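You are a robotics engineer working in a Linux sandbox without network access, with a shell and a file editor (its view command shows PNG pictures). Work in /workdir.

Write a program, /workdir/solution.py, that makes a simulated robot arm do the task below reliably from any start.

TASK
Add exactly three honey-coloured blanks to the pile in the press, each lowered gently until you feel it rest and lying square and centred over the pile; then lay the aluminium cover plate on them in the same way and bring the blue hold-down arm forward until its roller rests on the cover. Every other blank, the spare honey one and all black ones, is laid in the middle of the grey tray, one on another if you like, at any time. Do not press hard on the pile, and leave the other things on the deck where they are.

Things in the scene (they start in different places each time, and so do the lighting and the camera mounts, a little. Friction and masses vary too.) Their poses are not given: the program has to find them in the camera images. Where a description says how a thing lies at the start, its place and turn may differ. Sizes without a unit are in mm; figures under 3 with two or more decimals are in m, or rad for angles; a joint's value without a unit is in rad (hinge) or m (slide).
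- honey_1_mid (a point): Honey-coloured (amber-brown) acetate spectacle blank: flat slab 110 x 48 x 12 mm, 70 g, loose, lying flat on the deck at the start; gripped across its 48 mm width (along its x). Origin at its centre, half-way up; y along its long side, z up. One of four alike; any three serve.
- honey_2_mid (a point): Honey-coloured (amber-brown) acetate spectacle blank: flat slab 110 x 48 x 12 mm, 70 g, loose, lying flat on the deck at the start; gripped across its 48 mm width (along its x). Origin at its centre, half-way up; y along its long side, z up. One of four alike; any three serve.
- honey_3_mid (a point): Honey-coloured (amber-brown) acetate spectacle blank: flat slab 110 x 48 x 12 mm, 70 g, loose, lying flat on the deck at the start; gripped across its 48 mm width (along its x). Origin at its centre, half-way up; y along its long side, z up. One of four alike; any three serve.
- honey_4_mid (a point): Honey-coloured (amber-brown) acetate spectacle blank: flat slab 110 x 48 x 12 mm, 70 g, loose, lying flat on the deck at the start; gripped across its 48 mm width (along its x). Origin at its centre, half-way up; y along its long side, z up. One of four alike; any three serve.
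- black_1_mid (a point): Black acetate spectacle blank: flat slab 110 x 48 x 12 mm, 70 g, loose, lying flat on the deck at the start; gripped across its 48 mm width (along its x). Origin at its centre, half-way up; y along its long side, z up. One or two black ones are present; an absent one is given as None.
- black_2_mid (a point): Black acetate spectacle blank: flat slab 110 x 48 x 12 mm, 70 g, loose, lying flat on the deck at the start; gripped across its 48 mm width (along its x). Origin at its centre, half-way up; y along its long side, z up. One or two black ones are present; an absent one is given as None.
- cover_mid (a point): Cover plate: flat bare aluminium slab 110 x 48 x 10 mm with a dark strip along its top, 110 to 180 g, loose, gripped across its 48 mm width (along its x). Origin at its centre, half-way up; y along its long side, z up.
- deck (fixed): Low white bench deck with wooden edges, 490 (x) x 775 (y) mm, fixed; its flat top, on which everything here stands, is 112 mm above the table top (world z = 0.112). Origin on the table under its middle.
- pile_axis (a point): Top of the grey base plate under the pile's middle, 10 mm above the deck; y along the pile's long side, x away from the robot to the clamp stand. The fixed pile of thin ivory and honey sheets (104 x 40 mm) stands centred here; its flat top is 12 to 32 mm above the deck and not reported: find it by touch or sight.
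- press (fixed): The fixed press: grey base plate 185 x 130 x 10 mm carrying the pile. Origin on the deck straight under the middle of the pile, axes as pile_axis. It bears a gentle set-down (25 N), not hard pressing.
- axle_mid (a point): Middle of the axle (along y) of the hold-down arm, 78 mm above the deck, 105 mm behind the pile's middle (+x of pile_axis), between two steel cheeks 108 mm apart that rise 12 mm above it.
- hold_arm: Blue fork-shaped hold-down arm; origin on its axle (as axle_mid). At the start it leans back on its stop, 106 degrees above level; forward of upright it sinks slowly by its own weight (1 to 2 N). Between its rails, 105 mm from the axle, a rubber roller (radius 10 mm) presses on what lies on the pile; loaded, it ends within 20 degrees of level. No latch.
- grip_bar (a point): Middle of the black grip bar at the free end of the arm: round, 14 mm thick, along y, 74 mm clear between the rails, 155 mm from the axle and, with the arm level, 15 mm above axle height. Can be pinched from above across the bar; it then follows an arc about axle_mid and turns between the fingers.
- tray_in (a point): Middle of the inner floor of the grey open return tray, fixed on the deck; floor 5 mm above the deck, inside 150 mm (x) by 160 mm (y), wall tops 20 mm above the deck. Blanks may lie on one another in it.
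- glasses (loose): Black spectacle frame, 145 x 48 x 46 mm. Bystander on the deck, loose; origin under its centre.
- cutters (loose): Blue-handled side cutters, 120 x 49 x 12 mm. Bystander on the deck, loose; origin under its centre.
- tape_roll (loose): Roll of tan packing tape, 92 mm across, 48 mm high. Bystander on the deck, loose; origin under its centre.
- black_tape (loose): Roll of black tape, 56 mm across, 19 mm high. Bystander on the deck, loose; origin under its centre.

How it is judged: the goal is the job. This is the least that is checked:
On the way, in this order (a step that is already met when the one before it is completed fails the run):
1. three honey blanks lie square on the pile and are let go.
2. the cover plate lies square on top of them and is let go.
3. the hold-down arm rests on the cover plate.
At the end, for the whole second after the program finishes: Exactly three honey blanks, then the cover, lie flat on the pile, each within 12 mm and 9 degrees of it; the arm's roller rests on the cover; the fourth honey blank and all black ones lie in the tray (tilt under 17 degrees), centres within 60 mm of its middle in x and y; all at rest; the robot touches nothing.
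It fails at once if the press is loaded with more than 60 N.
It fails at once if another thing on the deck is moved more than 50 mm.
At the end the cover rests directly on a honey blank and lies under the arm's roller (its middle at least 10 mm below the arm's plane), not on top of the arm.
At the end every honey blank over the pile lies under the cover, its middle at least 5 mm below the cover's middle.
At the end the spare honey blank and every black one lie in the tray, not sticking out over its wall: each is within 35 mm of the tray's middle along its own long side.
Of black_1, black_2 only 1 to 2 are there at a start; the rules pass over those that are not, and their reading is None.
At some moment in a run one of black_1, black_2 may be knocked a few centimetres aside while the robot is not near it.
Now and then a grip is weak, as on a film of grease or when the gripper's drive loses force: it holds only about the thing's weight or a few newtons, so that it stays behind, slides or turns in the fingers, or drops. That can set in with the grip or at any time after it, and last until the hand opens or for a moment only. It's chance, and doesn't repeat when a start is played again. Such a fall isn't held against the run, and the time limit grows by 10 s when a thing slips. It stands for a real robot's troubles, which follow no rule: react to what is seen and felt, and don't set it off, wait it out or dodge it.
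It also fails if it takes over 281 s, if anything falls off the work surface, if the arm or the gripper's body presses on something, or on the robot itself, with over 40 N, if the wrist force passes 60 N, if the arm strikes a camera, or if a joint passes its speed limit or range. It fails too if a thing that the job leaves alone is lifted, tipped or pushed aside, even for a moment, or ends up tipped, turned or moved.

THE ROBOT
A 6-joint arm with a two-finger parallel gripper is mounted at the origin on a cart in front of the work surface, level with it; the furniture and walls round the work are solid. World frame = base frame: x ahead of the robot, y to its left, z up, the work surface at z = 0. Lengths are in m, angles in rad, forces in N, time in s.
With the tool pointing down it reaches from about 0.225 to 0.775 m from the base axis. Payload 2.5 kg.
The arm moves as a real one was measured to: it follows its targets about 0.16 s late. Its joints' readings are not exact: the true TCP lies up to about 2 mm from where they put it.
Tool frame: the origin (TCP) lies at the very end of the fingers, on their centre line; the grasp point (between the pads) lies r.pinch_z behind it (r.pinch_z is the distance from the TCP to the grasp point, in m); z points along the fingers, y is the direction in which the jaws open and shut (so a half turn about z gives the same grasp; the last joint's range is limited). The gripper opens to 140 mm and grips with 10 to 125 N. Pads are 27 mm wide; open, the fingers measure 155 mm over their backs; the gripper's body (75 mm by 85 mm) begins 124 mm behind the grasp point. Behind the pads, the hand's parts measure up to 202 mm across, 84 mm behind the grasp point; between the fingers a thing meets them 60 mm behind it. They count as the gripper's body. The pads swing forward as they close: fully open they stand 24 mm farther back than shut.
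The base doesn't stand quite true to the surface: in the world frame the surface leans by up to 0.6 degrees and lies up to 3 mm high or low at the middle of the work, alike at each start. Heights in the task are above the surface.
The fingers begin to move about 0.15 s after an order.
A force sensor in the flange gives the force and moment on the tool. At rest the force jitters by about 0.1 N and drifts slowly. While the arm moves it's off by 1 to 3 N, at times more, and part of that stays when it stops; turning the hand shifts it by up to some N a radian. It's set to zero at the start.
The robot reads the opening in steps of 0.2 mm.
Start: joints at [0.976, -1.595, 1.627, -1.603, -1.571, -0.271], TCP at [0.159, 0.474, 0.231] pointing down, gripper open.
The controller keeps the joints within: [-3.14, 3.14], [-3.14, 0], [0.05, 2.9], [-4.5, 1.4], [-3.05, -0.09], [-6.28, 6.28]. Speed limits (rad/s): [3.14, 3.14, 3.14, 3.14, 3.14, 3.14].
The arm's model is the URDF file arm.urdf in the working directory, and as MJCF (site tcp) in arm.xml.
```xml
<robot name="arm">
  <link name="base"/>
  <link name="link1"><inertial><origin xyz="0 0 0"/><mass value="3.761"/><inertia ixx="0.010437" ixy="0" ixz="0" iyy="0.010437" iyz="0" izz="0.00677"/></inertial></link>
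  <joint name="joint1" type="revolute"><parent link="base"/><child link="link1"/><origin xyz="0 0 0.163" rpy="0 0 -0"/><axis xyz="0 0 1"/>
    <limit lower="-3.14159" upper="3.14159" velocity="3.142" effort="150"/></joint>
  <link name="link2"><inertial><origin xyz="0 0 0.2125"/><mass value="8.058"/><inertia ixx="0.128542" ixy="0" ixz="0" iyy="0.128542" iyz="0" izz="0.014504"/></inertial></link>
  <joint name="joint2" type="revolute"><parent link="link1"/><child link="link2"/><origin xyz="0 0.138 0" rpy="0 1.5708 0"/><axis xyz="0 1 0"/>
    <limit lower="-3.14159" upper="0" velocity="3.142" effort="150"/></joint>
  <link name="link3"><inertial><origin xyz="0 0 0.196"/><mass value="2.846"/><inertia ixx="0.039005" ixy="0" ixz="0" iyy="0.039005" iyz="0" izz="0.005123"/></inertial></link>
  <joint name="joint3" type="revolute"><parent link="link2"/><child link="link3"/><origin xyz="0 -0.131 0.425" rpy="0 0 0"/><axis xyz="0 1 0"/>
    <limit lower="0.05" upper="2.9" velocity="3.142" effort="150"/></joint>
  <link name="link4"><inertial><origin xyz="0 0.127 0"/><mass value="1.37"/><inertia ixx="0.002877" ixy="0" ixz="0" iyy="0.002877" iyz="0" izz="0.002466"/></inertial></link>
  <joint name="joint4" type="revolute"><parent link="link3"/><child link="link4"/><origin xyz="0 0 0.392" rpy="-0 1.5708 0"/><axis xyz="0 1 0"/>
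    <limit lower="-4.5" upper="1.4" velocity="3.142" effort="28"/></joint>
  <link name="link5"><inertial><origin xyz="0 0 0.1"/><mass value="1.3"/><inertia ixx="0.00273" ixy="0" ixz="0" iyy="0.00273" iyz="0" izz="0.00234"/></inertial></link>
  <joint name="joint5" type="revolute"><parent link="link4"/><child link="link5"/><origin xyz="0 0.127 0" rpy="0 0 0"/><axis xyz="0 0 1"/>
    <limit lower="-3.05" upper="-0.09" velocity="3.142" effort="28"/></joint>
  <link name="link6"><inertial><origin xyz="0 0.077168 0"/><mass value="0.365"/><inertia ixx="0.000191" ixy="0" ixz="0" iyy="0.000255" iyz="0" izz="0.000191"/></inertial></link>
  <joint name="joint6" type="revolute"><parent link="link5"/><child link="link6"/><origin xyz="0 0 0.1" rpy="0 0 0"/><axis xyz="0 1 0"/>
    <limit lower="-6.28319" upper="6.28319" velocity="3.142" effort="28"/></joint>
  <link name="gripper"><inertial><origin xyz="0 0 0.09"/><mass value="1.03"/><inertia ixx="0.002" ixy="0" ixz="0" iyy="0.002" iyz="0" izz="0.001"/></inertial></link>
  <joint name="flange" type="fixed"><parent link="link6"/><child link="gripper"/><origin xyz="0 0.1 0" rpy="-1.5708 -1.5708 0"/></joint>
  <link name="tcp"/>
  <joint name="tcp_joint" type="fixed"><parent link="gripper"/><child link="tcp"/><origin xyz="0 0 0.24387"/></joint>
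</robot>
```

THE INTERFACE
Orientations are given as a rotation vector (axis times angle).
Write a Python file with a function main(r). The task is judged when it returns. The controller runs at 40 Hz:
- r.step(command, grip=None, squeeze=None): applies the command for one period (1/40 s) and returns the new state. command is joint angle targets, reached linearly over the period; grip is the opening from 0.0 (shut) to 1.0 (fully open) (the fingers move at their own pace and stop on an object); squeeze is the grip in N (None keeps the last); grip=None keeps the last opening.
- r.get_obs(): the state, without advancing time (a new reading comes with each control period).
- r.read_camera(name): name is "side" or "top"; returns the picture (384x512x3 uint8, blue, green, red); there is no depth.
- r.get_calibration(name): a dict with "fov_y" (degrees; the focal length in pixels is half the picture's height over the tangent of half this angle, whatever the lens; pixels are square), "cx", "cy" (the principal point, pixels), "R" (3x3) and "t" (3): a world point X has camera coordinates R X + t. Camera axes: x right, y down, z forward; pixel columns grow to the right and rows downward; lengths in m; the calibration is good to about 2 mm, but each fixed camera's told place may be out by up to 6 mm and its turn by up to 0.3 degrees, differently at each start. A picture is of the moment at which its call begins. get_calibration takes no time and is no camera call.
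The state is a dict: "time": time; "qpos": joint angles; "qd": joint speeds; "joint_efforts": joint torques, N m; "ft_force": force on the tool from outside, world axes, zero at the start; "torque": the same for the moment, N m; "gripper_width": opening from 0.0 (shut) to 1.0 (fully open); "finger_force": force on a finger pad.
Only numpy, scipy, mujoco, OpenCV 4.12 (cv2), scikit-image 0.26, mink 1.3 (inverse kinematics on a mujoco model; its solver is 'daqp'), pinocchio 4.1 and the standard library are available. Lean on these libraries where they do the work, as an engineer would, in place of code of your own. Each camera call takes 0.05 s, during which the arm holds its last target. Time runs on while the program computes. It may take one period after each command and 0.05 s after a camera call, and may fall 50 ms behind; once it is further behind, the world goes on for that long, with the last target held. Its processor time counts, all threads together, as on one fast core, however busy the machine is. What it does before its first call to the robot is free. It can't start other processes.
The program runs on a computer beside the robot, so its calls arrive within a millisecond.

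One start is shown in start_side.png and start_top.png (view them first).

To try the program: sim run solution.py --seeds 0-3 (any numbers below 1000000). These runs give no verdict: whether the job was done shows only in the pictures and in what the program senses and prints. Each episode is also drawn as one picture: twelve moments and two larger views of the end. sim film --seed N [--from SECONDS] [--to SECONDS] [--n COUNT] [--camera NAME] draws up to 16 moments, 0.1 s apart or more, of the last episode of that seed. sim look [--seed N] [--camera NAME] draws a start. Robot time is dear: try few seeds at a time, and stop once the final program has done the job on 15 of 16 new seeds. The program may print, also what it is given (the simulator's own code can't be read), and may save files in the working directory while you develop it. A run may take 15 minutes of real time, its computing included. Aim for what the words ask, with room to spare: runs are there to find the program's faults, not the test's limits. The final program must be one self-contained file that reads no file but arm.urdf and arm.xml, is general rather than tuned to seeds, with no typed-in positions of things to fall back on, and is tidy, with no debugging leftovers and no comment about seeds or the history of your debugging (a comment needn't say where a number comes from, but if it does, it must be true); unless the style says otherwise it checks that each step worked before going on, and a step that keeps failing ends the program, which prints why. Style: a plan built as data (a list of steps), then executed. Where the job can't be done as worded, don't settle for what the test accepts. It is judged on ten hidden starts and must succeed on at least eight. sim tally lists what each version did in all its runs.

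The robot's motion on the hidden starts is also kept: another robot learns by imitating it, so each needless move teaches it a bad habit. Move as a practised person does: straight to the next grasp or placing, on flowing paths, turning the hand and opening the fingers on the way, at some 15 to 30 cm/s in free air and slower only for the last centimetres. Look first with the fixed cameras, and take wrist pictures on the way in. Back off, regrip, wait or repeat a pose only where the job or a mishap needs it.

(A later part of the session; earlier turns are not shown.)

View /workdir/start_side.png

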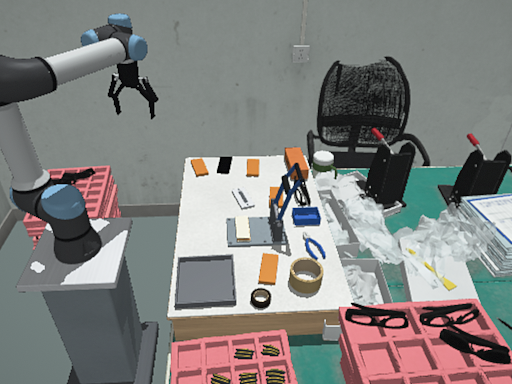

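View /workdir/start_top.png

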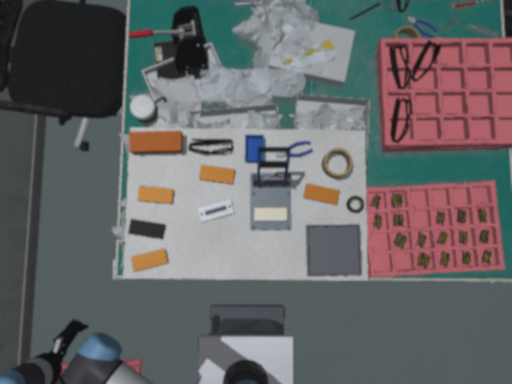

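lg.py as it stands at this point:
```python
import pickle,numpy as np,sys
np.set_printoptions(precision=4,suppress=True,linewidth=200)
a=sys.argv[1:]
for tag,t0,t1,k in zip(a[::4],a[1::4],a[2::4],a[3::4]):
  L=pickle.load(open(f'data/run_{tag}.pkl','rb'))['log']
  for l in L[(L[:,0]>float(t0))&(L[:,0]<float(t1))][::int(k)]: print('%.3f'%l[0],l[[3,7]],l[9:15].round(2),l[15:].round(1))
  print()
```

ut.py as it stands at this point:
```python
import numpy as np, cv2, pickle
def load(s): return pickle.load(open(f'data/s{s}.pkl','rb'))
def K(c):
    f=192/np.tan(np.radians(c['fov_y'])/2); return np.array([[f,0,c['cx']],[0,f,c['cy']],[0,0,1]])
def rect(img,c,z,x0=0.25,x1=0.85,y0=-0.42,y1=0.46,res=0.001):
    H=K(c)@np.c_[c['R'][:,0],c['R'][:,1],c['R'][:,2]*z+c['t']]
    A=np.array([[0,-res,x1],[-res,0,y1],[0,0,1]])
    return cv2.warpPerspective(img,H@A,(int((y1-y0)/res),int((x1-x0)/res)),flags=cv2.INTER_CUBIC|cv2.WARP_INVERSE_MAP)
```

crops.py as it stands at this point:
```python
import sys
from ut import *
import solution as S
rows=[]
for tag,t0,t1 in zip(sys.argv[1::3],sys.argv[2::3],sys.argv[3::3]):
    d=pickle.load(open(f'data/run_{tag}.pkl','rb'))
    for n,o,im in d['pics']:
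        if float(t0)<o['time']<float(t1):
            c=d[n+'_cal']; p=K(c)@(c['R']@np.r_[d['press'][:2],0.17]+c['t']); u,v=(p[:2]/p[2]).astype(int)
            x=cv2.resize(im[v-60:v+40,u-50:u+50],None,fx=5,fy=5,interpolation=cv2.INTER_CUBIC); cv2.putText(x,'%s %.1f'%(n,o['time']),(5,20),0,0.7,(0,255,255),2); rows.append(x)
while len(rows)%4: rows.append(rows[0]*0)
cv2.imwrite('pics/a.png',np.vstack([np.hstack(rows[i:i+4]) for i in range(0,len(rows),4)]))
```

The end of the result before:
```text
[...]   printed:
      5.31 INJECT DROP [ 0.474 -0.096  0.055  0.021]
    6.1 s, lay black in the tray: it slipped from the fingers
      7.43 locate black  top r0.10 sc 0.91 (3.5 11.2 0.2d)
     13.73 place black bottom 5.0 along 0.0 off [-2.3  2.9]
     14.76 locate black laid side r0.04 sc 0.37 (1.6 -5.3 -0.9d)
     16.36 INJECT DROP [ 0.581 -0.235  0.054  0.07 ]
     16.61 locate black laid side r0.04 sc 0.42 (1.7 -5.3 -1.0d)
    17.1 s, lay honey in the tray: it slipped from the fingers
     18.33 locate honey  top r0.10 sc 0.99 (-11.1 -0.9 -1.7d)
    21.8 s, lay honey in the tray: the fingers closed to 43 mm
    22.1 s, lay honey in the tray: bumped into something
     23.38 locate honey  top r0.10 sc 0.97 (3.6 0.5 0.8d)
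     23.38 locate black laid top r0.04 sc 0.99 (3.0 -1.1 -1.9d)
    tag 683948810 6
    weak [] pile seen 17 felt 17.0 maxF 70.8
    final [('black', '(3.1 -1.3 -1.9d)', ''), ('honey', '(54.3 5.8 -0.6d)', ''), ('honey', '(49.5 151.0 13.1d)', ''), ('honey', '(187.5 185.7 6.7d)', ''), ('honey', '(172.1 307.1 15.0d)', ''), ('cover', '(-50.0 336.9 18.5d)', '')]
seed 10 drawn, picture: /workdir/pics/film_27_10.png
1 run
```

```bash
cd /workdir; python3 lg.py 683948810 20.9 22.2 2 683948810 25.8 27 1 452747098 7.0 7.9 1; sim film --seed 10 --from 17 --to 26.9 --n 9 --camera side;  python3 - <<'E'
from ut import *
d=pickle.load(open(f'/workdir/data/run_683948810.pkl','rb'));r=[]
for n,o,im in d['pics'][-4:]:
    c=d[n+'_cal']; p=K(c)@(c['R']@np.r_[d['tray'][:2],0.13]+c['t']); u,v=(p[:2]/p[2]).astype(int)
    x=cv2.resize(im[v-45:v+45,u-45:u+45],None,fx=5,fy=5,interpolation=cv2.INTER_CUBIC); cv2.putText(x,'%.1f'%o['time'],(5,20),0,0.7,(0,255,255),2); r.append(x)
cv2.imwrite('pics/a.png',np.hstack(r))
E
```

View /workdir/pics/a.png

View /workdir/pics/film_27_10.png

```text
20.908 [0.0123 0.0145] [-0.23 -1.15  0.06  0.02  0.01 -0.04] [74.1  0. ]
20.958 [0.0116 0.0138] [ 0.11 -1.09  0.09  0.02 -0.01 -0.04] [74.1  0. ]
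21.008 [0.0109 0.013 ] [-0.26 -1.05  0.2   0.02  0.01 -0.03] [74.1  0. ]
21.058 [0.0102 0.0123] [-0.04 -0.67  0.57  0.01 -0.   -0.03] [74.1  0. ]
21.108 [0.012  0.0119] [-3.48  2.75 16.55  1.33  1.78 -0.2 ] [74.1  7.9]
21.158 [0.012 0.012] [-2.96  1.72 13.61  1.04  1.51 -0.17] [74.1  6.6]
21.208 [0.0154 0.012 ] [-1.94  0.28  7.34  0.55  0.79 -0.1 ] [74.1  3.5]
21.258 [0.0154 0.0123] [-0.36 -1.24 -0.58  0.    0.01 -0.04] [74.1  0. ]
21.308 [0.0154 0.0133] [-0.19 -0.97 -0.21  0.02  0.   -0.03] [74.1  0. ]
21.358 [0.0154 0.0142] [-0.29 -0.71  0.1   0.04  0.02 -0.03] [74.1  0. ]
21.408 [0.0154 0.0148] [-0.56 -0.76 -0.15  0.02  0.   -0.02] [74.1  0. ]
21.458 [0.0154 0.0151] [ 0.06 -0.76 -0.65  0.04  0.   -0.04] [64.1  0. ]
21.508 [0.0154 0.0155] [26.46  0.36  1.87  0.55 -8.84  0.02] [52.  12.5]
21.558 [0.0154 0.0167] [ 43.6   -3.18 -14.9   -1.02 -14.11  -0.12] [42.7 25.5]
21.608 [0.0154 0.0166] [ 39.29  -3.66  -9.15  -0.8  -13.2   -0.09] [42.7 25.8]
21.658 [0.0154 0.0166] [ 39.18  -3.93  -8.98  -0.87 -13.16  -0.11] [42.7 25.7]
21.708 [0.0154 0.0166] [ 39.13  -3.91  -8.9   -0.9  -13.15  -0.11] [42.7 25.7]
21.758 [0.0154 0.0166] [ 39.16  -3.76  -8.9   -0.91 -13.14  -0.11] [42.7 25.7]
21.808 [0.0154 0.0164] [ 19.7   -5.35 -14.59  -1.49  -6.41  -0.13] [46.9  9.9]
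21.858 [0.0202 0.0154] [-0.71 -1.01 -0.69  0.02  0.16 -0.02] [58.8  0. ]
21.908 [0.0202 0.0157] [ 0.7  -1.53 -0.94 -0.01 -0.02 -0.02] [71.3  0. ]
21.958 [0.0202 0.0173] [-0.12 -1.58  0.46  0.05  0.03 -0.04] [73.9  0. ]
22.008 [0.0202 0.0186] [ 0.16 -1.37 -0.53  0.05  0.06 -0.03] [73.9  0. ]
22.058 [0.0202 0.0194] [-0.02 -0.86  0.03  0.04  0.05 -0.  ] [74.1  0. ]
22.108 [0.0212 0.0198] [-0.18 -1.23  0.13  0.04  0.03 -0.04] [74.1  0. ]
22.158 [0.0237 0.0202] [ 0.03 -1.5  -0.28  0.04  0.01 -0.03] [74.1  0. ]

25.808 [0.0195 0.0216] [-0.43 -1.07  0.39  0.02 -0.01 -0.03] [74.1  0. ]
25.833 [0.0191 0.0213] [ 0.03 -0.84  0.57 -0.01 -0.02 -0.05] [74.1  0. ]
25.858 [0.0188 0.0209] [ 0.03 -0.9   0.48  0.01 -0.01 -0.04] [74.1  0. ]
25.883 [0.0184 0.0205] [-0.06 -1.1   0.51  0.02 -0.   -0.02] [74.1  0. ]
25.908 [0.018  0.0202] [-0.99 -0.9   0.28  0.03 -0.02 -0.04] [74.1  0. ]
25.933 [0.0177 0.0198] [-0.13 -1.52  0.64  0.01  0.01 -0.03] [74.1  0. ]
25.958 [0.0173 0.0195] [-0.35 -1.06  0.31  0.   -0.02 -0.03] [74.1  0. ]
25.983 [0.017  0.0191] [-0.36 -0.63  0.4   0.02 -0.01 -0.03] [74.1  0. ]
26.008 [0.0166 0.0187] [ 0.1  -0.97  0.77  0.01 -0.01 -0.02] [74.1  0. ]
26.033 [0.0162 0.0184] [-0.3  -0.57  0.68  0.01 -0.   -0.05] [74.1  0. ]
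26.058 [0.0159 0.018 ] [-0.15 -0.62  0.48  0.01 -0.02 -0.02] [74.1  0. ]
26.083 [0.0155 0.0177] [-0.01 -0.63  0.56  0.   -0.01 -0.02] [74.1  0. ]
26.108 [0.0152 0.0173] [-0.14 -0.77  0.15  0.02 -0.01 -0.03] [74.1  0. ]
26.133 [0.0148 0.0169] [-0.24 -1.27 -0.29  0.02 -0.   -0.03] [74.1  0. ]
26.158 [0.0144 0.0166] [ 0.28 -1.27  0.39  0.03 -0.   -0.02] [74.1  0. ]
26.183 [0.0141 0.0162] [ 0.23 -0.93  0.66  0.01 -0.01 -0.01] [74.1  0. ]
26.208 [0.0137 0.0159] [ 0.09 -0.95  0.36  0.02 -0.01 -0.01] [74.1  0. ]
26.233 [0.0137 0.0155] [-0.06 -1.11  0.28  0.01 -0.   -0.02] [74.1  0. ]
26.258 [0.0137 0.0151] [-0.33 -1.17  0.58  0.02 -0.   -0.03] [74.1  0. ]
26.283 [0.0137 0.0148] [-0.3  -1.27 -0.11  0.02  0.01 -0.02] [74.1  0. ]
26.308 [0.0137 0.0145] [-0.03 -1.14 -0.18  0.02  0.02 -0.03] [74.1  0. ]
26.333 [0.0137 0.0143] [ 0.64 -1.4   0.04  0.01 -0.   -0.04] [74.1  0. ]
26.358 [0.0137 0.0142] [-0.41 -1.14 -0.08  0.03  0.01 -0.04] [74.1  0. ]
26.383 [0.0137 0.014 ] [-0.04 -1.37  0.03  0.01 -0.01 -0.03] [74.1  0. ]
26.408 [0.0137 0.0139] [ 0.21 -1.29  0.46  0.01 -0.   -0.02] [74.1  0. ]
26.433 [0.0137 0.0139] [-0.08 -1.24  0.03  0.02  0.   -0.04] [69.9  0. ]
26.458 [0.0137 0.0138] [-0.12 -1.09 -0.1   0.01 -0.01 -0.04] [64.1  0. ]
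26.483 [0.0137 0.014 ] [-9.82 -2.92 20.59 -0.15  3.01 -0.1 ] [58. 10.]
26.508 [0.0137 0.0146] [-11.37  -1.19  26.36   0.02   4.14  -0.1 ] [51.8 12.7]
26.533 [0.0137 0.0152] [ 4.12 -2.11  9.93  0.01 -3.17 -0.13] [46.9 21.4]
26.558 [0.0137 0.0156] [13.56 -2.75  9.34 -0.69 -3.74 -0.15] [44.2 28.6]
26.583 [0.0137 0.0156] [11.04 -1.58 14.57 -0.19 -2.98 -0.15] [44.  28.5]
26.608 [0.0137 0.0156] [11.11 -1.53 14.75 -0.2  -3.01 -0.15] [44.  28.6]
26.633 [0.0137 0.0156] [11.2  -1.69 14.78 -0.22 -3.   -0.15] [44.  28.5]
26.658 [0.0142 0.0156] [11.27 -1.59 14.84 -0.24 -2.95 -0.16] [44.  28.5]
26.683 [0.0146 0.0156] [10.89 -1.88 14.77 -0.26 -3.01 -0.15] [44.  28.4]
26.708 [0.0156 0.0156] [11.55 -2.11 12.43 -0.43 -3.19 -0.16] [44.  27.9]
26.733 [0.0171 0.0157] [12.5  -3.05  9.28 -0.7  -3.56 -0.16] [44. 27.]
26.758 [0.0189 0.0158] [14.06 -4.8   2.6  -1.21 -4.24 -0.15] [44.  25.4]
26.783 [0.0082 0.0159] [17.67 -6.9  -6.9  -1.98 -5.5  -0.17] [43.8 23.6]
26.808 [0.0082 0.016 ] [ 20.5   -6.1  -11.59  -1.94  -6.31  -0.25] [43.5 23.7]
26.833 [0.0082 0.0157] [ 6.92  3.04 21.96  1.43 -1.76 -0.26] [43.5 33.5]
26.858 [0.0082 0.0153] [-5.81 13.43 49.35  4.79  2.79 -0.18] [43.5 40.3]
26.883 [0.0082 0.0151] [-10.1   13.29  62.21   4.86   4.4   -0.2 ] [43.5 42. ]
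26.908 [0.0082 0.0151] [-13.55  13.82  70.81   5.29   5.62  -0.23] [43.5 43.5]

7.017 [0.0062 0.0075] [ 0.33 -0.19 -0.   -0.    0.   -0.  ] [46.5 25.5]
7.042 [0.006  0.0073] [ 0.71  0.38  0.05  0.01 -0.01 -0.01] [46.5 25.5]
7.067 [0.0058 0.0071] [ 0.43  0.16 -0.26  0.01  0.    0.  ] [46.5 25.5]
7.092 [0.0056 0.0068] [-0.45  0.63  6.9   0.23  0.32 -0.01] [46.5 26.2]
7.117 [0.0068 0.0068] [-0.74  1.18  8.    0.44  0.74  0.  ] [46.5 26.1]
7.142 [0.0068 0.0067] [-1.41  1.11  9.4   0.52  0.85 -0.01] [46.5 26.2]
7.167 [0.0068 0.0068] [-1.09  0.93  6.66  0.39  0.68 -0.01] [46.5 26. ]
7.192 [0.0068 0.0068] [-0.79  0.69  4.85  0.23  0.43 -0.02] [46.5 25.9]
7.217 [0.0068 0.0068] [-0.21  0.25  3.39  0.12  0.26  0.  ] [46.5 25.7]
7.242 [0.0068 0.0068] [0.16 0.21 2.68 0.05 0.12 0.  ] [46.5 25.7]
7.267 [0.0068 0.0068] [ 0.47  0.07  1.83 -0.    0.04  0.  ] [46.5 25.6]
7.292 [0.0068 0.0068] [ 0.52 -0.49  1.76 -0.02 -0.03 -0.  ] [46.5 25.6]
7.317 [0.0068 0.0068] [ 0.6  -0.26  1.42 -0.04 -0.06 -0.01] [46.5 25.6]
7.342 [0.0068 0.0069] [ 0.73 -0.09  1.11 -0.04 -0.06 -0.  ] [46.5 25.6]
7.367 [0.0068 0.0068] [ 0.63 -0.02  0.47 -0.01 -0.   -0.  ] [50.5  0. ]
7.442 [0.0073 0.0067] [-11.06   0.4   -2.76   0.     3.49  -0.14] [66.9  4.6]
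7.467 [0.0046 0.0065] [-8.9   0.99  4.18  0.35  2.89 -0.05] [67.7  4.4]
7.492 [0.0046 0.0065] [-5.15  0.6   2.81  0.28  2.16 -0.03] [67.9  3.6]
7.517 [0.0046 0.0064] [ 0.98  0.18  1.05  0.14  0.   -0.  ] [67.9  0.2]
7.542 [0.0046 0.0062] [ 0.83 -0.46  0.92  0.   -0.05 -0.01] [68.  0.]
7.567 [0.0046 0.0059] [ 0.38 -0.3   0.45  0.02  0.05 -0.02] [68.  0.]
7.592 [0.0046 0.0056] [ 0.49 -0.12 -0.04 -0.    0.06 -0.01] [68.  0.]
7.617 [0.0046 0.0054] [ 0.46 -0.13  0.    0.    0.05  0.01] [68.  0.]
7.642 [0.0046 0.0052] [ 0.62 -0.18  0.44  0.01  0.06 -0.01] [68.  0.]
7.667 [0.0046 0.0051] [ 0.65  0.34  0.32  0.    0.06 -0.01] [68.  0.]
7.742 [0.0051 0.0048] [ 1.07 -0.02  0.6   0.    0.03 -0.01] [68.  0.]
7.767 [0.0055 0.0048] [ 0.97 -0.52  0.36  0.02  0.02 -0.01] [68.  0.]
7.792 [0.0065 0.0048] [ 1.13 -0.37  0.12  0.    0.01 -0.01] [68.  0.]
7.817 [0.008  0.0049] [ 0.97 -0.3  -0.26  0.    0.02 -0.01] [68.  0.]
7.842 [0.01   0.0051] [ 1.06  0.05 -0.11 -0.    0.01 -0.02] [68.  0.]
7.867 [0.0123 0.0055] [ 0.93 -0.35 -0.87  0.01  0.   -0.02] [68.  0.]
7.892 [0.0151 0.0061] [ 0.43 -0.14 -0.96  0.02  0.02 -0.  ] [68.  0.]

picture: /workdir/pics/part_2_10.png
```

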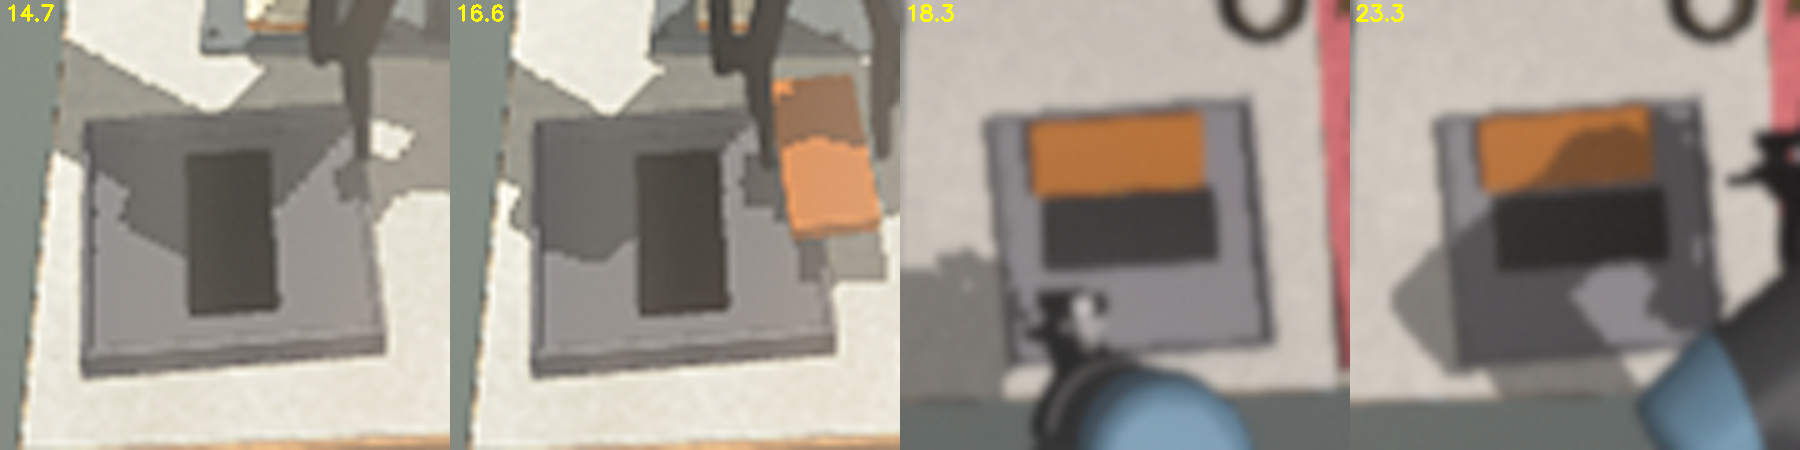

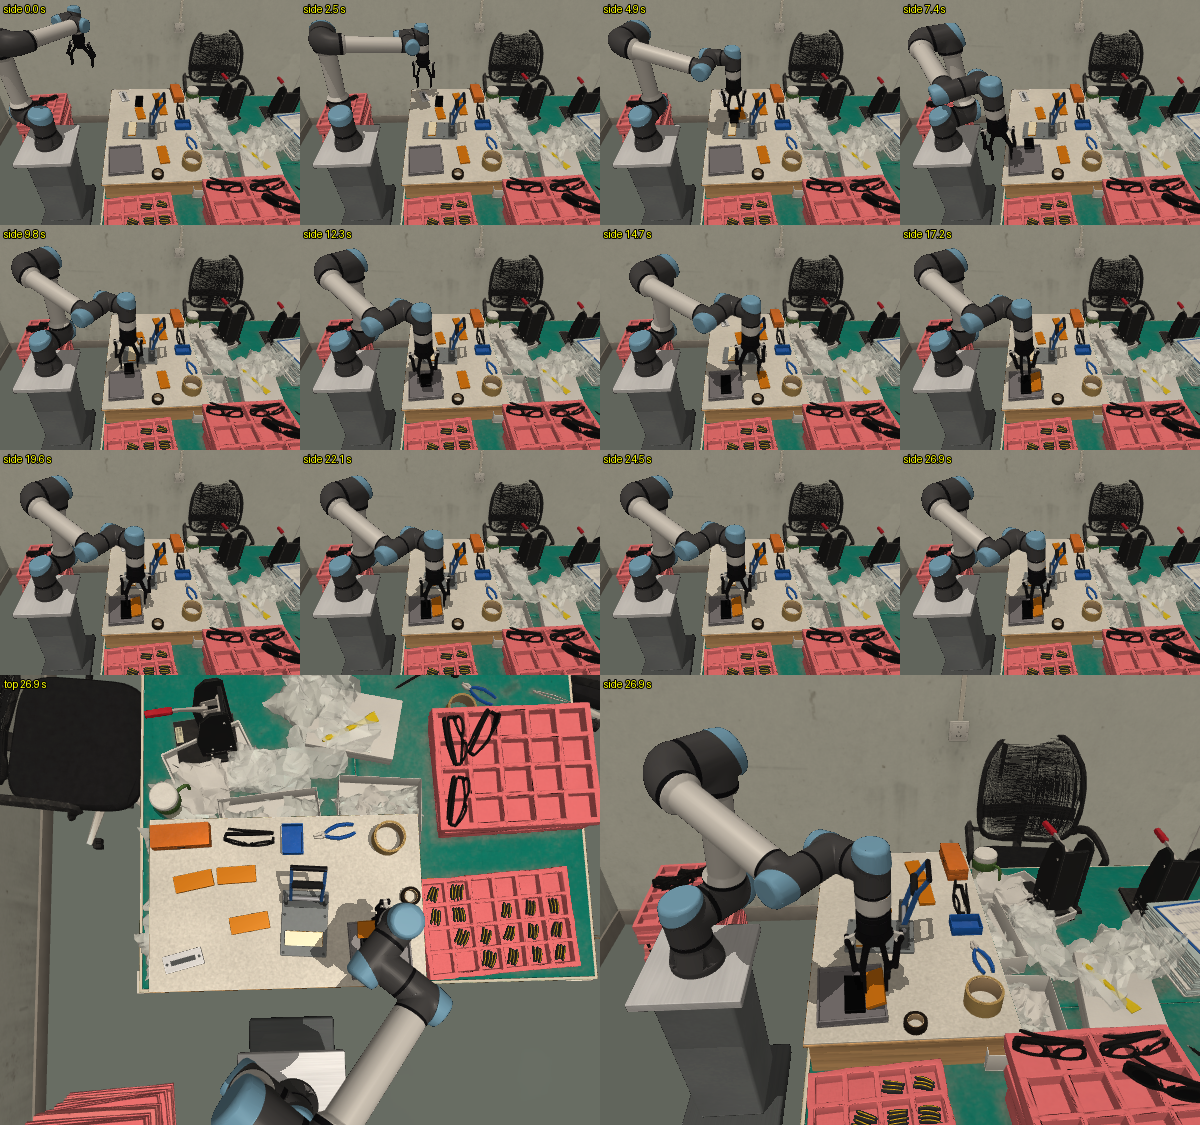

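```bash
cd /workdir; sed -n '495,1194p' solution.py
```

```text
                stacked = np.linalg.norm(other.pose[:2] - slab.pose[:2]) < 0.025
                cam.outline(stack if stacked else others, other.corners())
        votes = cam.colour_mask(picture, slab.kind) * 2 - 1
        votes = np.minimum(votes, np.where(stack, 0.5, np.where(others, 0, 1)).astype(np.float32))
        votes[hidden > 0] = 0
        size = cam.silhouette(slab.pose, slab.top) - 0.005
        pose, score = cam.search(votes, lambda mean: mean(size), slab.pose, radius,
                                 slab.top - THICKNESS[slab.kind] / 2, yaws)
        return cam.fit_slab(picture, slab.kind, pose, slab.top, hidden) if score > 0.15 else None

    def see_arm_angle(self, picture, hidden):
        """The hold-down arm's angle, from its blue rails in the side camera's picture."""
        blue, red = picture[..., 0], picture[..., 2]
        mask = np.clip((blue - red) / (blue + red + 20) / 0.3, 0, 1) * (hidden == 0)
        along, y = (a.ravel() for a in np.meshgrid(np.linspace(0.03, 0.14, 23), [-RAIL_Y, RAIL_Y]))
        angles = np.radians(np.arange(-30, 110))
        scores = [self.side.sample(mask, self.arm_points(a, along, 0.0, y)).mean() for a in angles]
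        scores = gaussian_filter1d(scores, 2.0)
        return angles[np.argmax(scores)] if scores.max() > 0.2 else None


# ------------------------------------------------------------------------------------- robot

def flowing_path(waypoints, end_speed):
    """Poses (x, y, height, yaw), one a period, past waypoints whose corners are rounded.

    The first and last legs keep a straight stretch, during which the hand does not turn.
    """
    yaw0, yaw1 = waypoints[0][3], waypoints[-1][3]
    corners = [np.array(waypoints[0][:3])]
    for point in waypoints[1:]:
        if np.linalg.norm(point[:3] - corners[-1]) > 1e-4:
            corners.append(np.array(point[:3]))
    if len(corners) == 1:
        return np.array(waypoints[-1:])
    corners = np.array(corners)
    legs = np.diff(corners, axis=0)
    lengths = np.linalg.norm(legs, axis=1)
    cut = np.minimum(lengths / 2, 0.06)
    cut[[0, -1]] = np.clip(lengths[[0, -1]] - 0.018, lengths[[0, -1]] / 4, 0.06)
    cuts = legs * (cut / lengths)[:, None]
    u = np.linspace(0, 1, 30)[:, None]
    curve = np.vstack([corners[:1]] + [corners[i] - (1 - u) ** 2 * cuts[i - 1] + u ** 2 * cuts[i]
                                       for i in range(1, len(legs))] + [corners[-1:]])
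    run = np.r_[0, np.cumsum(np.linalg.norm(np.diff(curve, axis=0), axis=1))]
    s = np.linspace(0, run[-1], max(int(run[-1] / 0.001), 5))
    ds = s[1]
    points = np.column_stack([np.interp(s, run, c) for c in curve.T])
    straight = min(0.022, s[-1] / 4)
    yaw = yaw0 + (yaw1 - yaw0) * smoothstep((s - straight) / (s[-1] - 2 * straight))

    tangent = np.gradient(gaussian_filter1d(points, 3, axis=0, mode="nearest"), ds, axis=0)
    tangent /= np.linalg.norm(tangent, axis=1, keepdims=True) + 1e-9
    bend = np.linalg.norm(np.gradient(tangent, ds, axis=0), axis=1)
    limit = np.minimum.reduce([np.full(len(s), SPEED ** 2), 1.5 * ACCEL / (bend + 1e-9),
                               (TURN_RATE / (np.abs(np.gradient(yaw, ds)) + 1e-9)) ** 2])
    limit[0], limit[-1] = 0.0, end_speed ** 2
    up, down = 2 * ACCEL * s, 1.4 * ACCEL * s
    limit = np.minimum.accumulate(limit - up) + up
    limit = np.minimum.accumulate((limit + down)[::-1])[::-1] - down
    speed = np.sqrt(np.maximum(limit, 0))
    times = np.r_[0, np.cumsum(2 * ds / (speed[1:] + speed[:-1]))]
    ticks = np.linspace(0, times[-1], int(times[-1] / DT) + 2)[1:]
    return np.column_stack([np.interp(ticks, times, c) for c in (*points.T, yaw)])


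class Robot:
    """The arm with its hand pointing down, at poses (x, y, height, yaw) in the scene's frame."""

    def __init__(self, r):
        self.r = r
        self.model = mujoco.MjModel.from_xml_path("arm.xml")
        self.data = mujoco.MjData(self.model)
        self.solver = mink.Configuration(self.model)
        self.task = mink.FrameTask("tcp", "site", position_cost=1.0, orientation_cost=1.0)
        self.offset = np.zeros(2)  # the scene's frame less the arm's
        self.obs = r.get_obs()
        self.joints = np.array(self.obs["qpos"])
        self.target = self.pose()
        self.calm = self.force  # the force reading in free air

    def tcp(self, joints):
        self.data.qpos[:] = joints
        mujoco.mj_kinematics(self.model, self.data)
        return self.data.site_xpos[0].copy(), self.data.site_xmat[0].reshape(3, 3).copy()

    def pose(self):
        p, axes = self.tcp(self.obs["qpos"])
        yaw = np.arctan2(axes[1, 1], axes[0, 1])
        return np.r_[p[:2] + self.offset, p[2] - SURFACE @ [1, *p[:2]], yaw]

    def solve(self, pose, rounds=2):
        xy = pose[:2] - self.offset
        c, s = np.cos(pose[3]), np.sin(pose[3])
        axes = mink.SO3.from_matrix(np.array([[-s, c, 0], [c, s, 0], [0, 0, -1.0]]))
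        self.task.set_target(mink.SE3.from_rotation_and_translation(
            axes, np.r_[xy, pose[2] + SURFACE @ [1, *xy]]))
        self.solver.update(self.joints)
        for _ in range(rounds):
            velocity = mink.solve_ik(self.solver, [self.task], 1.0, "daqp", 1e-6, limits=[])
            self.solver.integrate_inplace(velocity, 1.0)
        return self.solver.q.copy()

    def step(self, pose=None, opening=None, squeeze=None):
        if pose is not None:
            self.joints, self.target = self.solve(pose), np.array(pose)
        self.obs = self.r.step(self.joints, None if opening is None else opening / STROKE, squeeze)

    def wait(self, seconds):
        for _ in range(round(seconds / DT)):
            self.step()

    @property
    def width(self):
        return self.obs["gripper_width"] * STROKE

    @property
    def force(self):
        return np.array(self.obs["ft_force"])

    def follow(self, path, watch=None, opening=None):
        """Follow a path, keeping to time, and set the opening once well clear of the start.

        On a bump, or a Mishap from watch, come to a stop and raise it.
        """
        start, i = self.r.get_obs()["time"], -1
        self.calm = self.force
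        while i < len(path) - 1:
            due = round((self.r.get_obs()["time"] - start) / DT)
            i = min(max(due, i + 1), i + 3, len(path) - 1)
            self.step(path[i], opening if i > len(path) / 3 else None)
            push = self.force - self.calm
            if np.linalg.norm(push) > BUMP:
                self.step(self.pose() + np.r_[0.008 * push / np.linalg.norm(push), 0])
                self.wait(0.2)
                raise Mishap("bumped into something")
            self.calm += 0.05 * push
            try:
                if watch:
                    watch(i / len(path))
            except Mishap:
                for k in i + np.cumsum(np.linspace(1, 0, 12)):
                    self.step(np.array([np.interp(k, np.arange(len(path)), c) for c in path.T]))
                raise

    def grip(self, squeeze):
        """Close the fingers and return their gap once they have stopped."""
        self.step(opening=0.0, squeeze=squeeze)
        self.wait(0.15)
        widths = [np.inf] * 3
        while len(widths) < 60 and abs(widths[-3] - self.width) > 0.0005:
            widths.append(self.width)
            self.step()
        return self.width

    def mask(self, cam, joints=None):
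        """The part of a picture that the robot hides."""
        tcp, axes = self.tcp(self.obs["qpos"] if joints is None else joints)
        _, _, shoulder, elbow, wrist1, wrist2, wrist3, _ = self.data.xpos
        sideways = (wrist2 - wrist1) / 0.127
        back, jaw = -axes[:, 2], axes[:, 1] * (self.width / 2 + 0.008)
        limbs = [(shoulder, elbow + 0.131 * sideways, 0.070), (elbow, wrist1, 0.052),
                 (wrist1 - 0.02 * sideways, wrist2, 0.052), (1.2 * wrist2 - 0.2 * wrist3, wrist3, 0.050),
                 (wrist3 + 0.03 * back, tcp + 0.16 * back, 0.050)]
        for finger in (jaw, -jaw):
            knuckle = tcp + 0.10 * back + finger * (1 + 0.02 / np.linalg.norm(finger))
            limbs += [(tcp + finger + 0.01 * back, knuckle, 0.022), (knuckle, tcp + 0.15 * back, 0.028)]
        mask = blank_mask()
        for a, b, radius in limbs:
            ends = np.array([a, b]) + np.r_[self.offset, 0]
            depth = ((ends - cam.centre) @ cam.R[2]).min()
            p, q = np.round(cam.project(ends)).astype(int).tolist()
            cv2.line(mask, p, q, 1, int(2 * radius * cam.focal / depth))
        return mask

    def sight_cap(self, cam, picture):
        """Where the top camera sees the wrist's cap, less where the joints put it; or None."""
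        tcp, _ = self.tcp(self.obs["qpos"])
        view = cam.plan_view(picture, np.r_[tcp[:2], 0], tcp[2] + CAP_HEIGHT, 60, 0.001)
        blue, red = view[..., 0], view[..., 2]
        middle = np.s_[50:71, 50:71]
        cap = (blue - red > 0.6 * np.median((blue - red)[middle])) & (blue > 0.75 * np.median(blue[middle]))
        _, labels, stats, centres = cv2.connectedComponentsWithStats(cap.astype(np.uint8))
        k = labels[60, 60]
        if k == 0 or not all(60 <= side <= 76 for side in stats[k, 2:4]):
            return None
        return (centres[k][::-1] - 60) * 0.001


def swing(opening):
    """How far the fingertips stand back from the TCP at an opening."""
    return np.interp(opening, *SWING)


# --------------------------------------------------------------------------------------- job

@dataclass(eq=False)
class Step:
    action: str
    slab: Slab = None
    goal: str = None
    tries: int = 0

    def __str__(self):
        return f"lay {self.slab.kind} in the {self.goal}" if self.slab else self.action


def make_plan(scene, start):
    """The tray first, so that nothing is carried over the loaded press; then the press."""
    def by_distance(slabs, point):
        return sorted(slabs, key=lambda s: np.linalg.norm(s.pose[:2] - point[:2]))

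    spare, *honey = by_distance(scene.of_kind("honey"), scene.tray)
    return ([Step("lay", s, "tray") for s in by_distance(scene.of_kind("black"), start) + [spare]]
            + [Step("lay", s, "press") for s in by_distance(honey, scene.press) + scene.of_kind("cover")]
            + [Step("close the press"), Step("look over the work")])


class Job:
    def __init__(self, r):
        self.robot = Robot(r)
        self.scene = Scene(r)
        self.plan = make_plan(self.scene, self.robot.target)
        self.sightings = []  # the offset from the arm's frame to the scene's, seen at the cap
        self.landings = []  # its x, seen at slabs that the fingers have centred and laid
        self.laid_offset = 0.0
        self.firm = True  # the present grip has not been felt to weaken
        self.finished = set()

    def run(self):
        """Always do the first step not yet done, so that work found undone is done again."""
        actions = {"lay": self.lay, "close the press": self.close_press,
                   "look over the work": self.look_over}
        while step := self.next_step():
            step.tries += 1
            if step.tries > TRIES:
                raise Failure(f"'{step}' failed {TRIES} times")
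            try:
                actions[step.action](step)
            except Mishap as mishap:
                print(f"{self.robot.obs['time']:.1f} s, {step}: {mishap}")

    def next_step(self):
        return next((step for step in self.plan if not self.done(step)), None)

    def goal_pose(self, step):
        return self.scene.tray if step.goal == "tray" else self.scene.press

    def done(self, step):
        if step.action != "lay":
            return step in self.finished
        slab, goal = step.slab, self.goal_pose(step)
        if not slab.laid or slab.lost:
            return False
        error = np.abs(to_local(goal, slab.pose[:2]))
        if step.goal == "tray":
            return error[0] < 0.018 and covers(goal, TRAY_IN + 0.008, slab.corners()[:, :2]).all()
        reach, turn = (0.006, 4.5) if slab.lays == 1 else (0.009, 7.0)
        return np.hypot(*error) < reach and abs(fold(slab.pose[2] - goal[2])) < np.radians(turn)

    # Looking.

    def hidden(self, cam, joints=None):
        return self.robot.mask(cam, joints) | self.scene.stand_mask(cam)

    def in_view(self, slab, cam, hidden):
        """The share of a slab that a camera can see."""
        spots = at_height(to_world(slab.pose, grid(SLAB + 0.016, 4, 8)), slab.top)
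        return np.mean(cam.sample(hidden, spots) == 0)

    def snap(self, cam):
        """A picture, and the mask of what is hidden in it."""
        robot = self.robot
        robot.obs = robot.r.get_obs()
        picture = cam.picture()
        if cam is self.scene.top and (sighting := robot.sight_cap(cam, picture)) is not None:
            self.sightings.append(sighting)
        return picture, self.hidden(cam)

    def camera_offset(self):
        # A camera's error in turn tells more at the deck than at the cap, which is nearer to it.
        x, y = 1.15 * np.median(self.sightings, axis=0)
        return np.array([np.median([x] + 2 * self.landings), y])

    def recheck(self, slab, cam, picture, hidden):
        """Compare a slab with a picture; True if it is near enough to where it was."""
        from_above = cam is self.scene.top
        if covers(self.scene.tray, TRAY_IN, slab.pose[:2]):
            allowed, turn = np.array([0.014, 0.028]), 18
        else:
            allowed, turn = np.array([0.007, 0.007 if from_above else 0.012]), 6
        pose = self.scene.locate(slab, cam, picture, hidden, allowed[1] + 0.010, turn + 6)
        fresh, slab.unseen = slab.unseen, False
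        slab.lost = (pose is None or np.any(np.abs(pose[:2] - slab.pose[:2]) > allowed)
                     or abs(fold(pose[2] - slab.pose[2])) > np.radians(turn))
        if from_above and slab.laid and not slab.lost:
            if fresh and abs(pose[0] - slab.pose[0]) < 0.007:
                self.landings.append(self.laid_offset + pose[0] - slab.pose[0])
            slab.pose = pose
        return not slab.lost

    def lookout(self, path, ahead):
        """A watch for a path that checks the slab last laid, and a black one lying at its end.

        A black blank may be knocked aside, so it is seen just before the arm comes in the way.
        """
        robot, scene = self.robot, self.scene
        far = np.linalg.norm(path[-1, :2] - path[0, :2]) > 0.1
        waiting = [ahead] if far and ahead and ahead.kind == "black" else []

        def watch(progress):
            if not 0.2 < progress < 0.9:
                return
            due = [s for s in scene.slabs if s.unseen]
            if waiting and np.linalg.norm(robot.target[:2] - path[-1, :2]) < 0.25:
                if self.in_view(ahead, scene.top, robot.mask(scene.top, robot.joints)) < 0.85:
                    due.append(ahead)
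            if not due:
                return
            for cam in (scene.top, scene.side) if progress > 0.6 else (scene.top,):
                hidden = self.hidden(cam)
< truncated lines 322-383 >
...0)

    def clear_height(self, track, held=None):
        """A height at which the hand and its load pass over everything along a track."""
        line = np.vstack([np.linspace(a, b, 25) for a, b in zip(track, track[1:])])
        swept = (line[:, None] + grid(np.array([0.11, 0.13]), 9, 9)).reshape(-1, 2)
        clear = max(self.scene.heights(swept, held).max() + 0.028, 0.055)
        return clear + (held.droop if held else 0.0)

    def route(self, end, held=None, end_speed=0.0):
        """The path up, round the press's stand, and down to a pose."""
        start = self.robot.target
        x, y = KEEP_OUT[0] - 0.015, KEEP_OUT[1] + 0.010
        posts = to_world(self.scene.press, [[0.15, y], [x, y], [x, -y], [0.15, -y]])

        def cost(track):
            return sum(np.linalg.norm(b - a) * (1 + 100 * self.intrusion(np.linspace(a, b, 20)).mean())
                       + 0.005 for a, b in zip(track, track[1:]))

        tracks = [[start[:2], *vias[::way], end[:2]] for n in range(5)
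                  for vias in combinations(posts, n) for way in (1, -1)]
        track = min(tracks, key=cost)
        clear = self.clear_height(track, held)
        if np.linalg.norm(end[:2] - start[:2]) < 0.008 and end[2] < start[2] - 0.015:
            return flowing_path([start, np.r_[end[:2], (start[2] + end[2]) / 2, 0], end], end_speed)
        rise, fall = (max(clear, z + 0.035 * (z < clear - 0.015)) for z in (start[2], end[2]))
        run = np.r_[0, np.cumsum(np.linalg.norm(np.diff(track, axis=0), axis=1))]
        heights = np.interp(run, [0, run[-1] + 1e-9], [rise, fall])
        waypoints = [np.r_[p, h, 0] for p, h in zip(track, heights)]
        return flowing_path([start, *waypoints, end], end_speed)

    def hand_yaw(self, yaw):
        """Of the two equal hand yaws, the one nearer to the present."""
        return self.robot.target[3] + fold(yaw - self.robot.target[3])

    def approach(self, path, opening, target=None):
        """Fly with an empty hand, easing in the latest camera offset on the way."""
        robot, lookout = self.robot, self.lookout(path, target)

        def watch(progress):
            if self.sightings and 0.15 < progress < 0.9:
                robot.offset += np.clip(self.camera_offset() - robot.offset, -0.0006, 0.0006)
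            lookout(progress)

        robot.follow(path, watch, opening)

    # Laying a slab.

    def lay(self, step):
        slab, scene = step.slab, self.scene
        if not slab.lost and not slab.laid:
            picture, hidden = self.snap(scene.top)
            if self.in_view(slab, scene.top, hidden) > 0.7:
                self.recheck(slab, scene.top, picture, hidden)
        if slab.lost:
            self.find(slab)
            if self.next_step() is not step:
                return
        along = self.pick(slab)
        origin, bottom = slab.pose, slab.bottom
        try:
            try:
                self.place(slab, self.goal_pose(step), along)
                slab.laid = slab.unseen = True
                slab.lays += 1
            except Displaced as mishap:
                print(f"putting the {slab.kind} slab back, as {mishap}")
                self.place(slab, slab.home, along, look=False)
        except Mishap:
            self.recover(slab, along, origin, bottom)
            raise

    def choose_grip(self, slab):
        """Where along a slab to grip it and how wide to open, to keep clear of its neighbours."""
        def cost(grip):
            along, opening = grip
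            pose = moved(slab.pose, 0, along)
            total = abs(along) * 20 + (0.074 - opening) * 10
            for margin, weight in ((0.001, 10), (0.005, 1)):
                pad = grid(np.array([0.008, 0.027]) + 2 * margin, 4, 8)
                pads = np.vstack([pad + [x, 0] for x in (-opening / 2 - 0.004, opening / 2 + 0.004)])
                ground = self.scene.heights(to_world(pose, pads), slab)
                total += weight * np.mean(ground > slab.bottom + TIP_GAP)
            hand = to_world(pose, grid(np.array([opening + 0.08, 0.09]), 9, 5))
            return total + 20 * np.mean(covers(moved(self.scene.press, 0.135), (0.09, 0.11), hand))

        return min(((along, opening) for along in (0, 0.008, -0.008, 0.016, -0.016, 0.026, -0.026)
                    for opening in (0.074, 0.066, 0.058)), key=cost)

    def pick(self, slab):
        """Grip a slab; return how far from its middle, along the hand's own long axis."""
        robot = self.robot
        along, opening = self.choose_grip(slab)
        spot = moved(slab.pose, 0, along)
        height = max(slab.bottom - 0.005 * slab.misses, 0) + GRIP_HEIGHT
        pose = np.r_[spot[:2], height, self.hand_yaw(spot[2])]
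        try:
            if slab.unsure:
                self.approach(self.route(pose + [0, 0, 0.026, 0], None, 2 * CREEP), opening, slab)
                self.feel_for_grip(pose[2], opening)
            else:
                self.approach(self.route(pose), opening, slab)
        except Mishap:
            if np.linalg.norm(robot.target[:2] - pose[:2]) < 0.03:
                slab.lost = slab.unsure = True
            raise
        robot.wait(0.05)
        width = robot.grip(SQUEEZE)
        slab.laid = False
        if abs(width - SLAB[0]) > 0.005:
            slab.lost = slab.unsure = True
            slab.misses += width < SLAB[0] / 2
            self.let_go(opening)
            raise Mishap(f"the fingers closed to {width * 1000:.0f} mm")
        slab.misses, self.firm = 0, True
        return to_local(robot.target[[0, 1, 3]], slab.pose[:2])[1]

    def feel_for_grip(self, height, opening):
        """Lower the open fingers to a height; if they touch, leave them room to swing shut."""
        robot = self.robot
        touched = self.feel_down(height, 1.6 * CREEP)
        if touched is not None:
            if touched > height + 0.008:
                raise Mishap("a finger came down on something")
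            robot.step(np.r_[robot.target[:2], touched + swing(opening) - swing(SLAB[0]), robot.target[3]])

    def check_grip(self, slab, along):
        if self.robot.width < SLAB[0] - 0.006:
            raise Mishap("it slipped from the fingers")
        self.firm &= self.robot.obs["finger_force"] > SQUEEZE / 2
        slab.pose = moved(self.robot.pose()[[0, 1, 3]], 0, along)

    def place(self, slab, goal, along, look=True):
        """Carry the held slab to a goal, lower it until it is felt to rest, and let go."""
        robot, scene = self.robot, self.scene
        check = lambda *_: self.check_grip(slab, along)
        rest = scene.heights(to_world(goal, grid(SLAB * 0.6, 3, 7)), slab, bystanders=False).max()
        lowest = highest = rest
        if unknown := goal is scene.press and not scene.pile_felt:
            lowest += PILE_LOWEST - scene.pile_top
            highest += min(PILE_HIGHEST - scene.pile_top, 0.007)
        if slab.unsure:
            highest += slab.droop + 0.006
        yaw = self.hand_yaw(goal[2])
        spot = moved(np.r_[goal[:2], yaw], 0, -along)
        end = np.r_[spot[:2], highest + GRIP_HEIGHT + 0.004, yaw]
        path = self.route(end, slab, CREEP)
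        beneath = scene.stack(goal)
        lookout = self.lookout(path, beneath[-1] if beneath else None)
        sagging = False

        def watch(progress):
            nonlocal sagging
            check()
            if not self.firm and not sagging and progress < 0.85:
                sagging, descent = True, path[len(path) // 2:, 2]
                descent += SAG * np.clip(1 - (descent - end[2]) / 0.035, 0, 1)
            if look:
                lookout(progress)

        robot.follow(path, watch)
        touched = self.feel_down(lowest + GRIP_HEIGHT - TIP_GAP, CREEP, check)
        if touched is None and self.firm:
            touched = self.feel_down(GRIP_HEIGHT - TIP_GAP, CREEP, check)
        firm = self.firm and not slab.unsure and touched is not None
        check()
        self.let_go(0.068)

        # Only a firm, square grip tells the height truly: else the slab may have slid or turned.
        surprise = touched - GRIP_HEIGHT - rest if firm else 0.0
        slab.bottom, slab.droop, slab.unsure = rest + surprise, 0.0, False
        self.laid_offset = robot.offset[0]
        if unknown and firm:
            scene.pile_top, scene.pile_felt = scene.pile_top + surprise, True
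            for other in beneath:
                other.bottom += surprise
        elif abs(surprise) > 0.006:
            slab.lost = True
            print(f"the {slab.kind} slab rests {surprise * 1000:+.0f} mm from where expected")

    def feel_down(self, lowest, speed, check=None):
        """Creep down until something is touched and return the hand's height there, or None."""
        robot = self.robot
        forces = [robot.calm[2]] * 4
        while robot.target[2] > lowest:
            robot.step(robot.target - [0, 0, speed * DT, 0])
            if check:
                check()
            forces.append(robot.force[2])
            free = np.median(forces[:-1][-30:])
            # A slab that slides in a weak grip gives only a faint, steady push.
            faint = len(forces) > 18 and np.median(forces[-7:]) - free > TOUCH / 2
            if faint or forces[-1] - free > TOUCH:
                robot.step(np.r_[robot.target[:2], robot.pose()[2], robot.target[3]])
                robot.wait(0.075)
                if robot.force[2] - free > TOUCH / 2 or faint:
                    return robot.pose()[2]
        return None

    def let_go(self, opening):
        robot = self.robot
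        robot.step(opening=opening)
        robot.wait(0.15)

    def recover(self, slab, along, origin, bottom):
        """After a mishap on the way: set down what is still held, and see if it stayed behind."""
        robot, scene = self.robot, self.scene
        if robot.width > SLAB[0] - 0.006:
            with suppress(Mishap):
                self.feel_down(0.0, 1.6 * CREEP, lambda: self.check_grip(slab, along))
        self.let_go(0.074)
        if np.linalg.norm(slab.pose[:2] - origin[:2]) < 0.005:
            slab.bottom = bottom
            robot.wait(0.25)
            picture, hidden = self.snap(scene.side)
            if self.in_view(slab, scene.side, hidden) > 0.6 and self.recheck(slab, scene.side, picture, hidden):
                return
        slab.lost = True
        scene.settle(slab)

    # Closing the press.

    def bar_pose(self, angle, yaw):
        """The hand's pose with the grip bar between its pads."""
        x, height = on_arm(angle, *BAR)
        return np.r_[to_world(self.scene.press, [x, 0]), height - 0.015, yaw]

    def close_press(self, step):
        robot, scene = self.robot, self.scene
        cover, = scene.of_kind("cover")
        closed = np.arcsin((cover.top + ROLLER_DROP - AXLE[1]) / ROLLER_AT)
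        if scene.arm_angle > closed + np.radians(20):
            free = self.pinch_bar()
            self.swing_arm(closed, free)
            self.let_go(0.030)
            self.withdraw()
        # If the bar has slipped from the fingers, the arm may still be sinking.
        angles = []
        while len(angles) < 40:
            angle = scene.see_arm_angle(scene.side.picture(), robot.mask(scene.side))
            if angle is not None:
                scene.arm_angle = LEAN if angle > LEAN - np.radians(5) else angle
                if abs(angle - closed) < np.radians(6):
                    self.finished.add(step)
                    return
            angles.append(scene.arm_angle)
            if len(angles) > 4 and np.ptp(angles[-5:]) < np.radians(1.5):
                break
            robot.wait(0.3)
        raise Mishap("the hold-down arm is not on the cover")

    def pinch_bar(self):
        """Take the grip bar from above; return the force reading from before it was touched."""
        robot, scene = self.robot, self.scene
        start = robot.target
        # A little ahead of the bar, so that closing draws it off its stop and not into it.
        grip = self.bar_pose(scene.arm_angle - np.radians(0.7), self.hand_yaw(scene.press[2]))
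        above = grip + [0, 0, 0.055, 0]
        front = above - np.r_[0.107 * rotation(scene.press[2])[:, 0], 0, 0]
        self.approach(flowing_path([start, start + [0, 0, 0.045, 0], front, above, grip], 0.0), 0.046)
        robot.wait(0.05)
        free = robot.force
        width = robot.grip(LIGHT_SQUEEZE)
        if abs(width - BAR_WIDTH) > 0.006:
            self.let_go(0.046)
            self.withdraw()
            raise Mishap(f"the fingers closed to {width * 1000:.0f} mm on the grip bar")
        return free

    def swing_arm(self, closed, free):
        """Lead the bar along its arc, yielding across it, until the roller is felt to rest."""
        robot, scene = self.robot, self.scene
        yaw, angle, rate = robot.target[3], scene.arm_angle - np.radians(0.7), 0.0
        slow_from, creep = closed + np.radians(1.2), CREEP * 1.2 / BAR[0]
        give, pushes = np.zeros(4), []
        # The bar rolls up between the pads as it turns, so the hand may have to go farther.
        while angle > closed - np.radians(7) and robot.width > BAR_WIDTH / 2:
            braking = np.sqrt(creep ** 2 + 2 * 1.2 * max(angle - slow_from, 0))
            rate = min(rate + 2.5 * DT, 1.0, braking)
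            angle -= rate * DT
            here = self.bar_pose(angle, yaw)
            onward = (self.bar_pose(angle - 1e-3, yaw) - here)[:3]
            onward /= np.linalg.norm(onward)
            force = robot.force - free
            across = force - (force @ onward) * onward
            give[:3] += across * max(1 - 3.0 / (np.linalg.norm(across) + 1e-9), 0) * 0.0005 * DT
            robot.step(here + give)
            pushes.append(-(robot.force - free) @ onward)
            felt = angle < slow_from and pushes[-1] > np.median(pushes[-12:]) + TOUCH
            if felt or pushes[-1] > 20.0:
                robot.step(np.r_[robot.target[:2], robot.pose()[2], yaw])
                break
        scene.arm_angle = angle

    def withdraw(self):
        """Lift the open fingers off the bar and draw back towards the robot."""
        robot, start = self.robot, self.robot.target
        up = start + [0, 0, 0.06, 0]
        back = np.r_[to_world(self.scene.press, [-0.11, 0]), up[2] + 0.02, up[3]]
        robot.follow(flowing_path([start, up, back], 0.0))

    def look_over(self, step):
        """Check that the stack in the tray has not been knocked out of place."""
        cam = self.scene.top
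        slab = max((s.slab for s in self.plan if s.goal == "tray"), key=lambda s: s.top)
        if self.in_view(slab, cam, self.hidden(cam)) < 0.6:
            self.uncover(slab, 0.04)
        if not self.recheck(slab, cam, *self.snap(cam)):
            raise Mishap("the stack in the tray has moved")
        self.finished.add(step)


def main(r):
    try:
        Job(r).run()
        print("done")
    except Failure as failure:
        print(f"stopped: {failure}")
```

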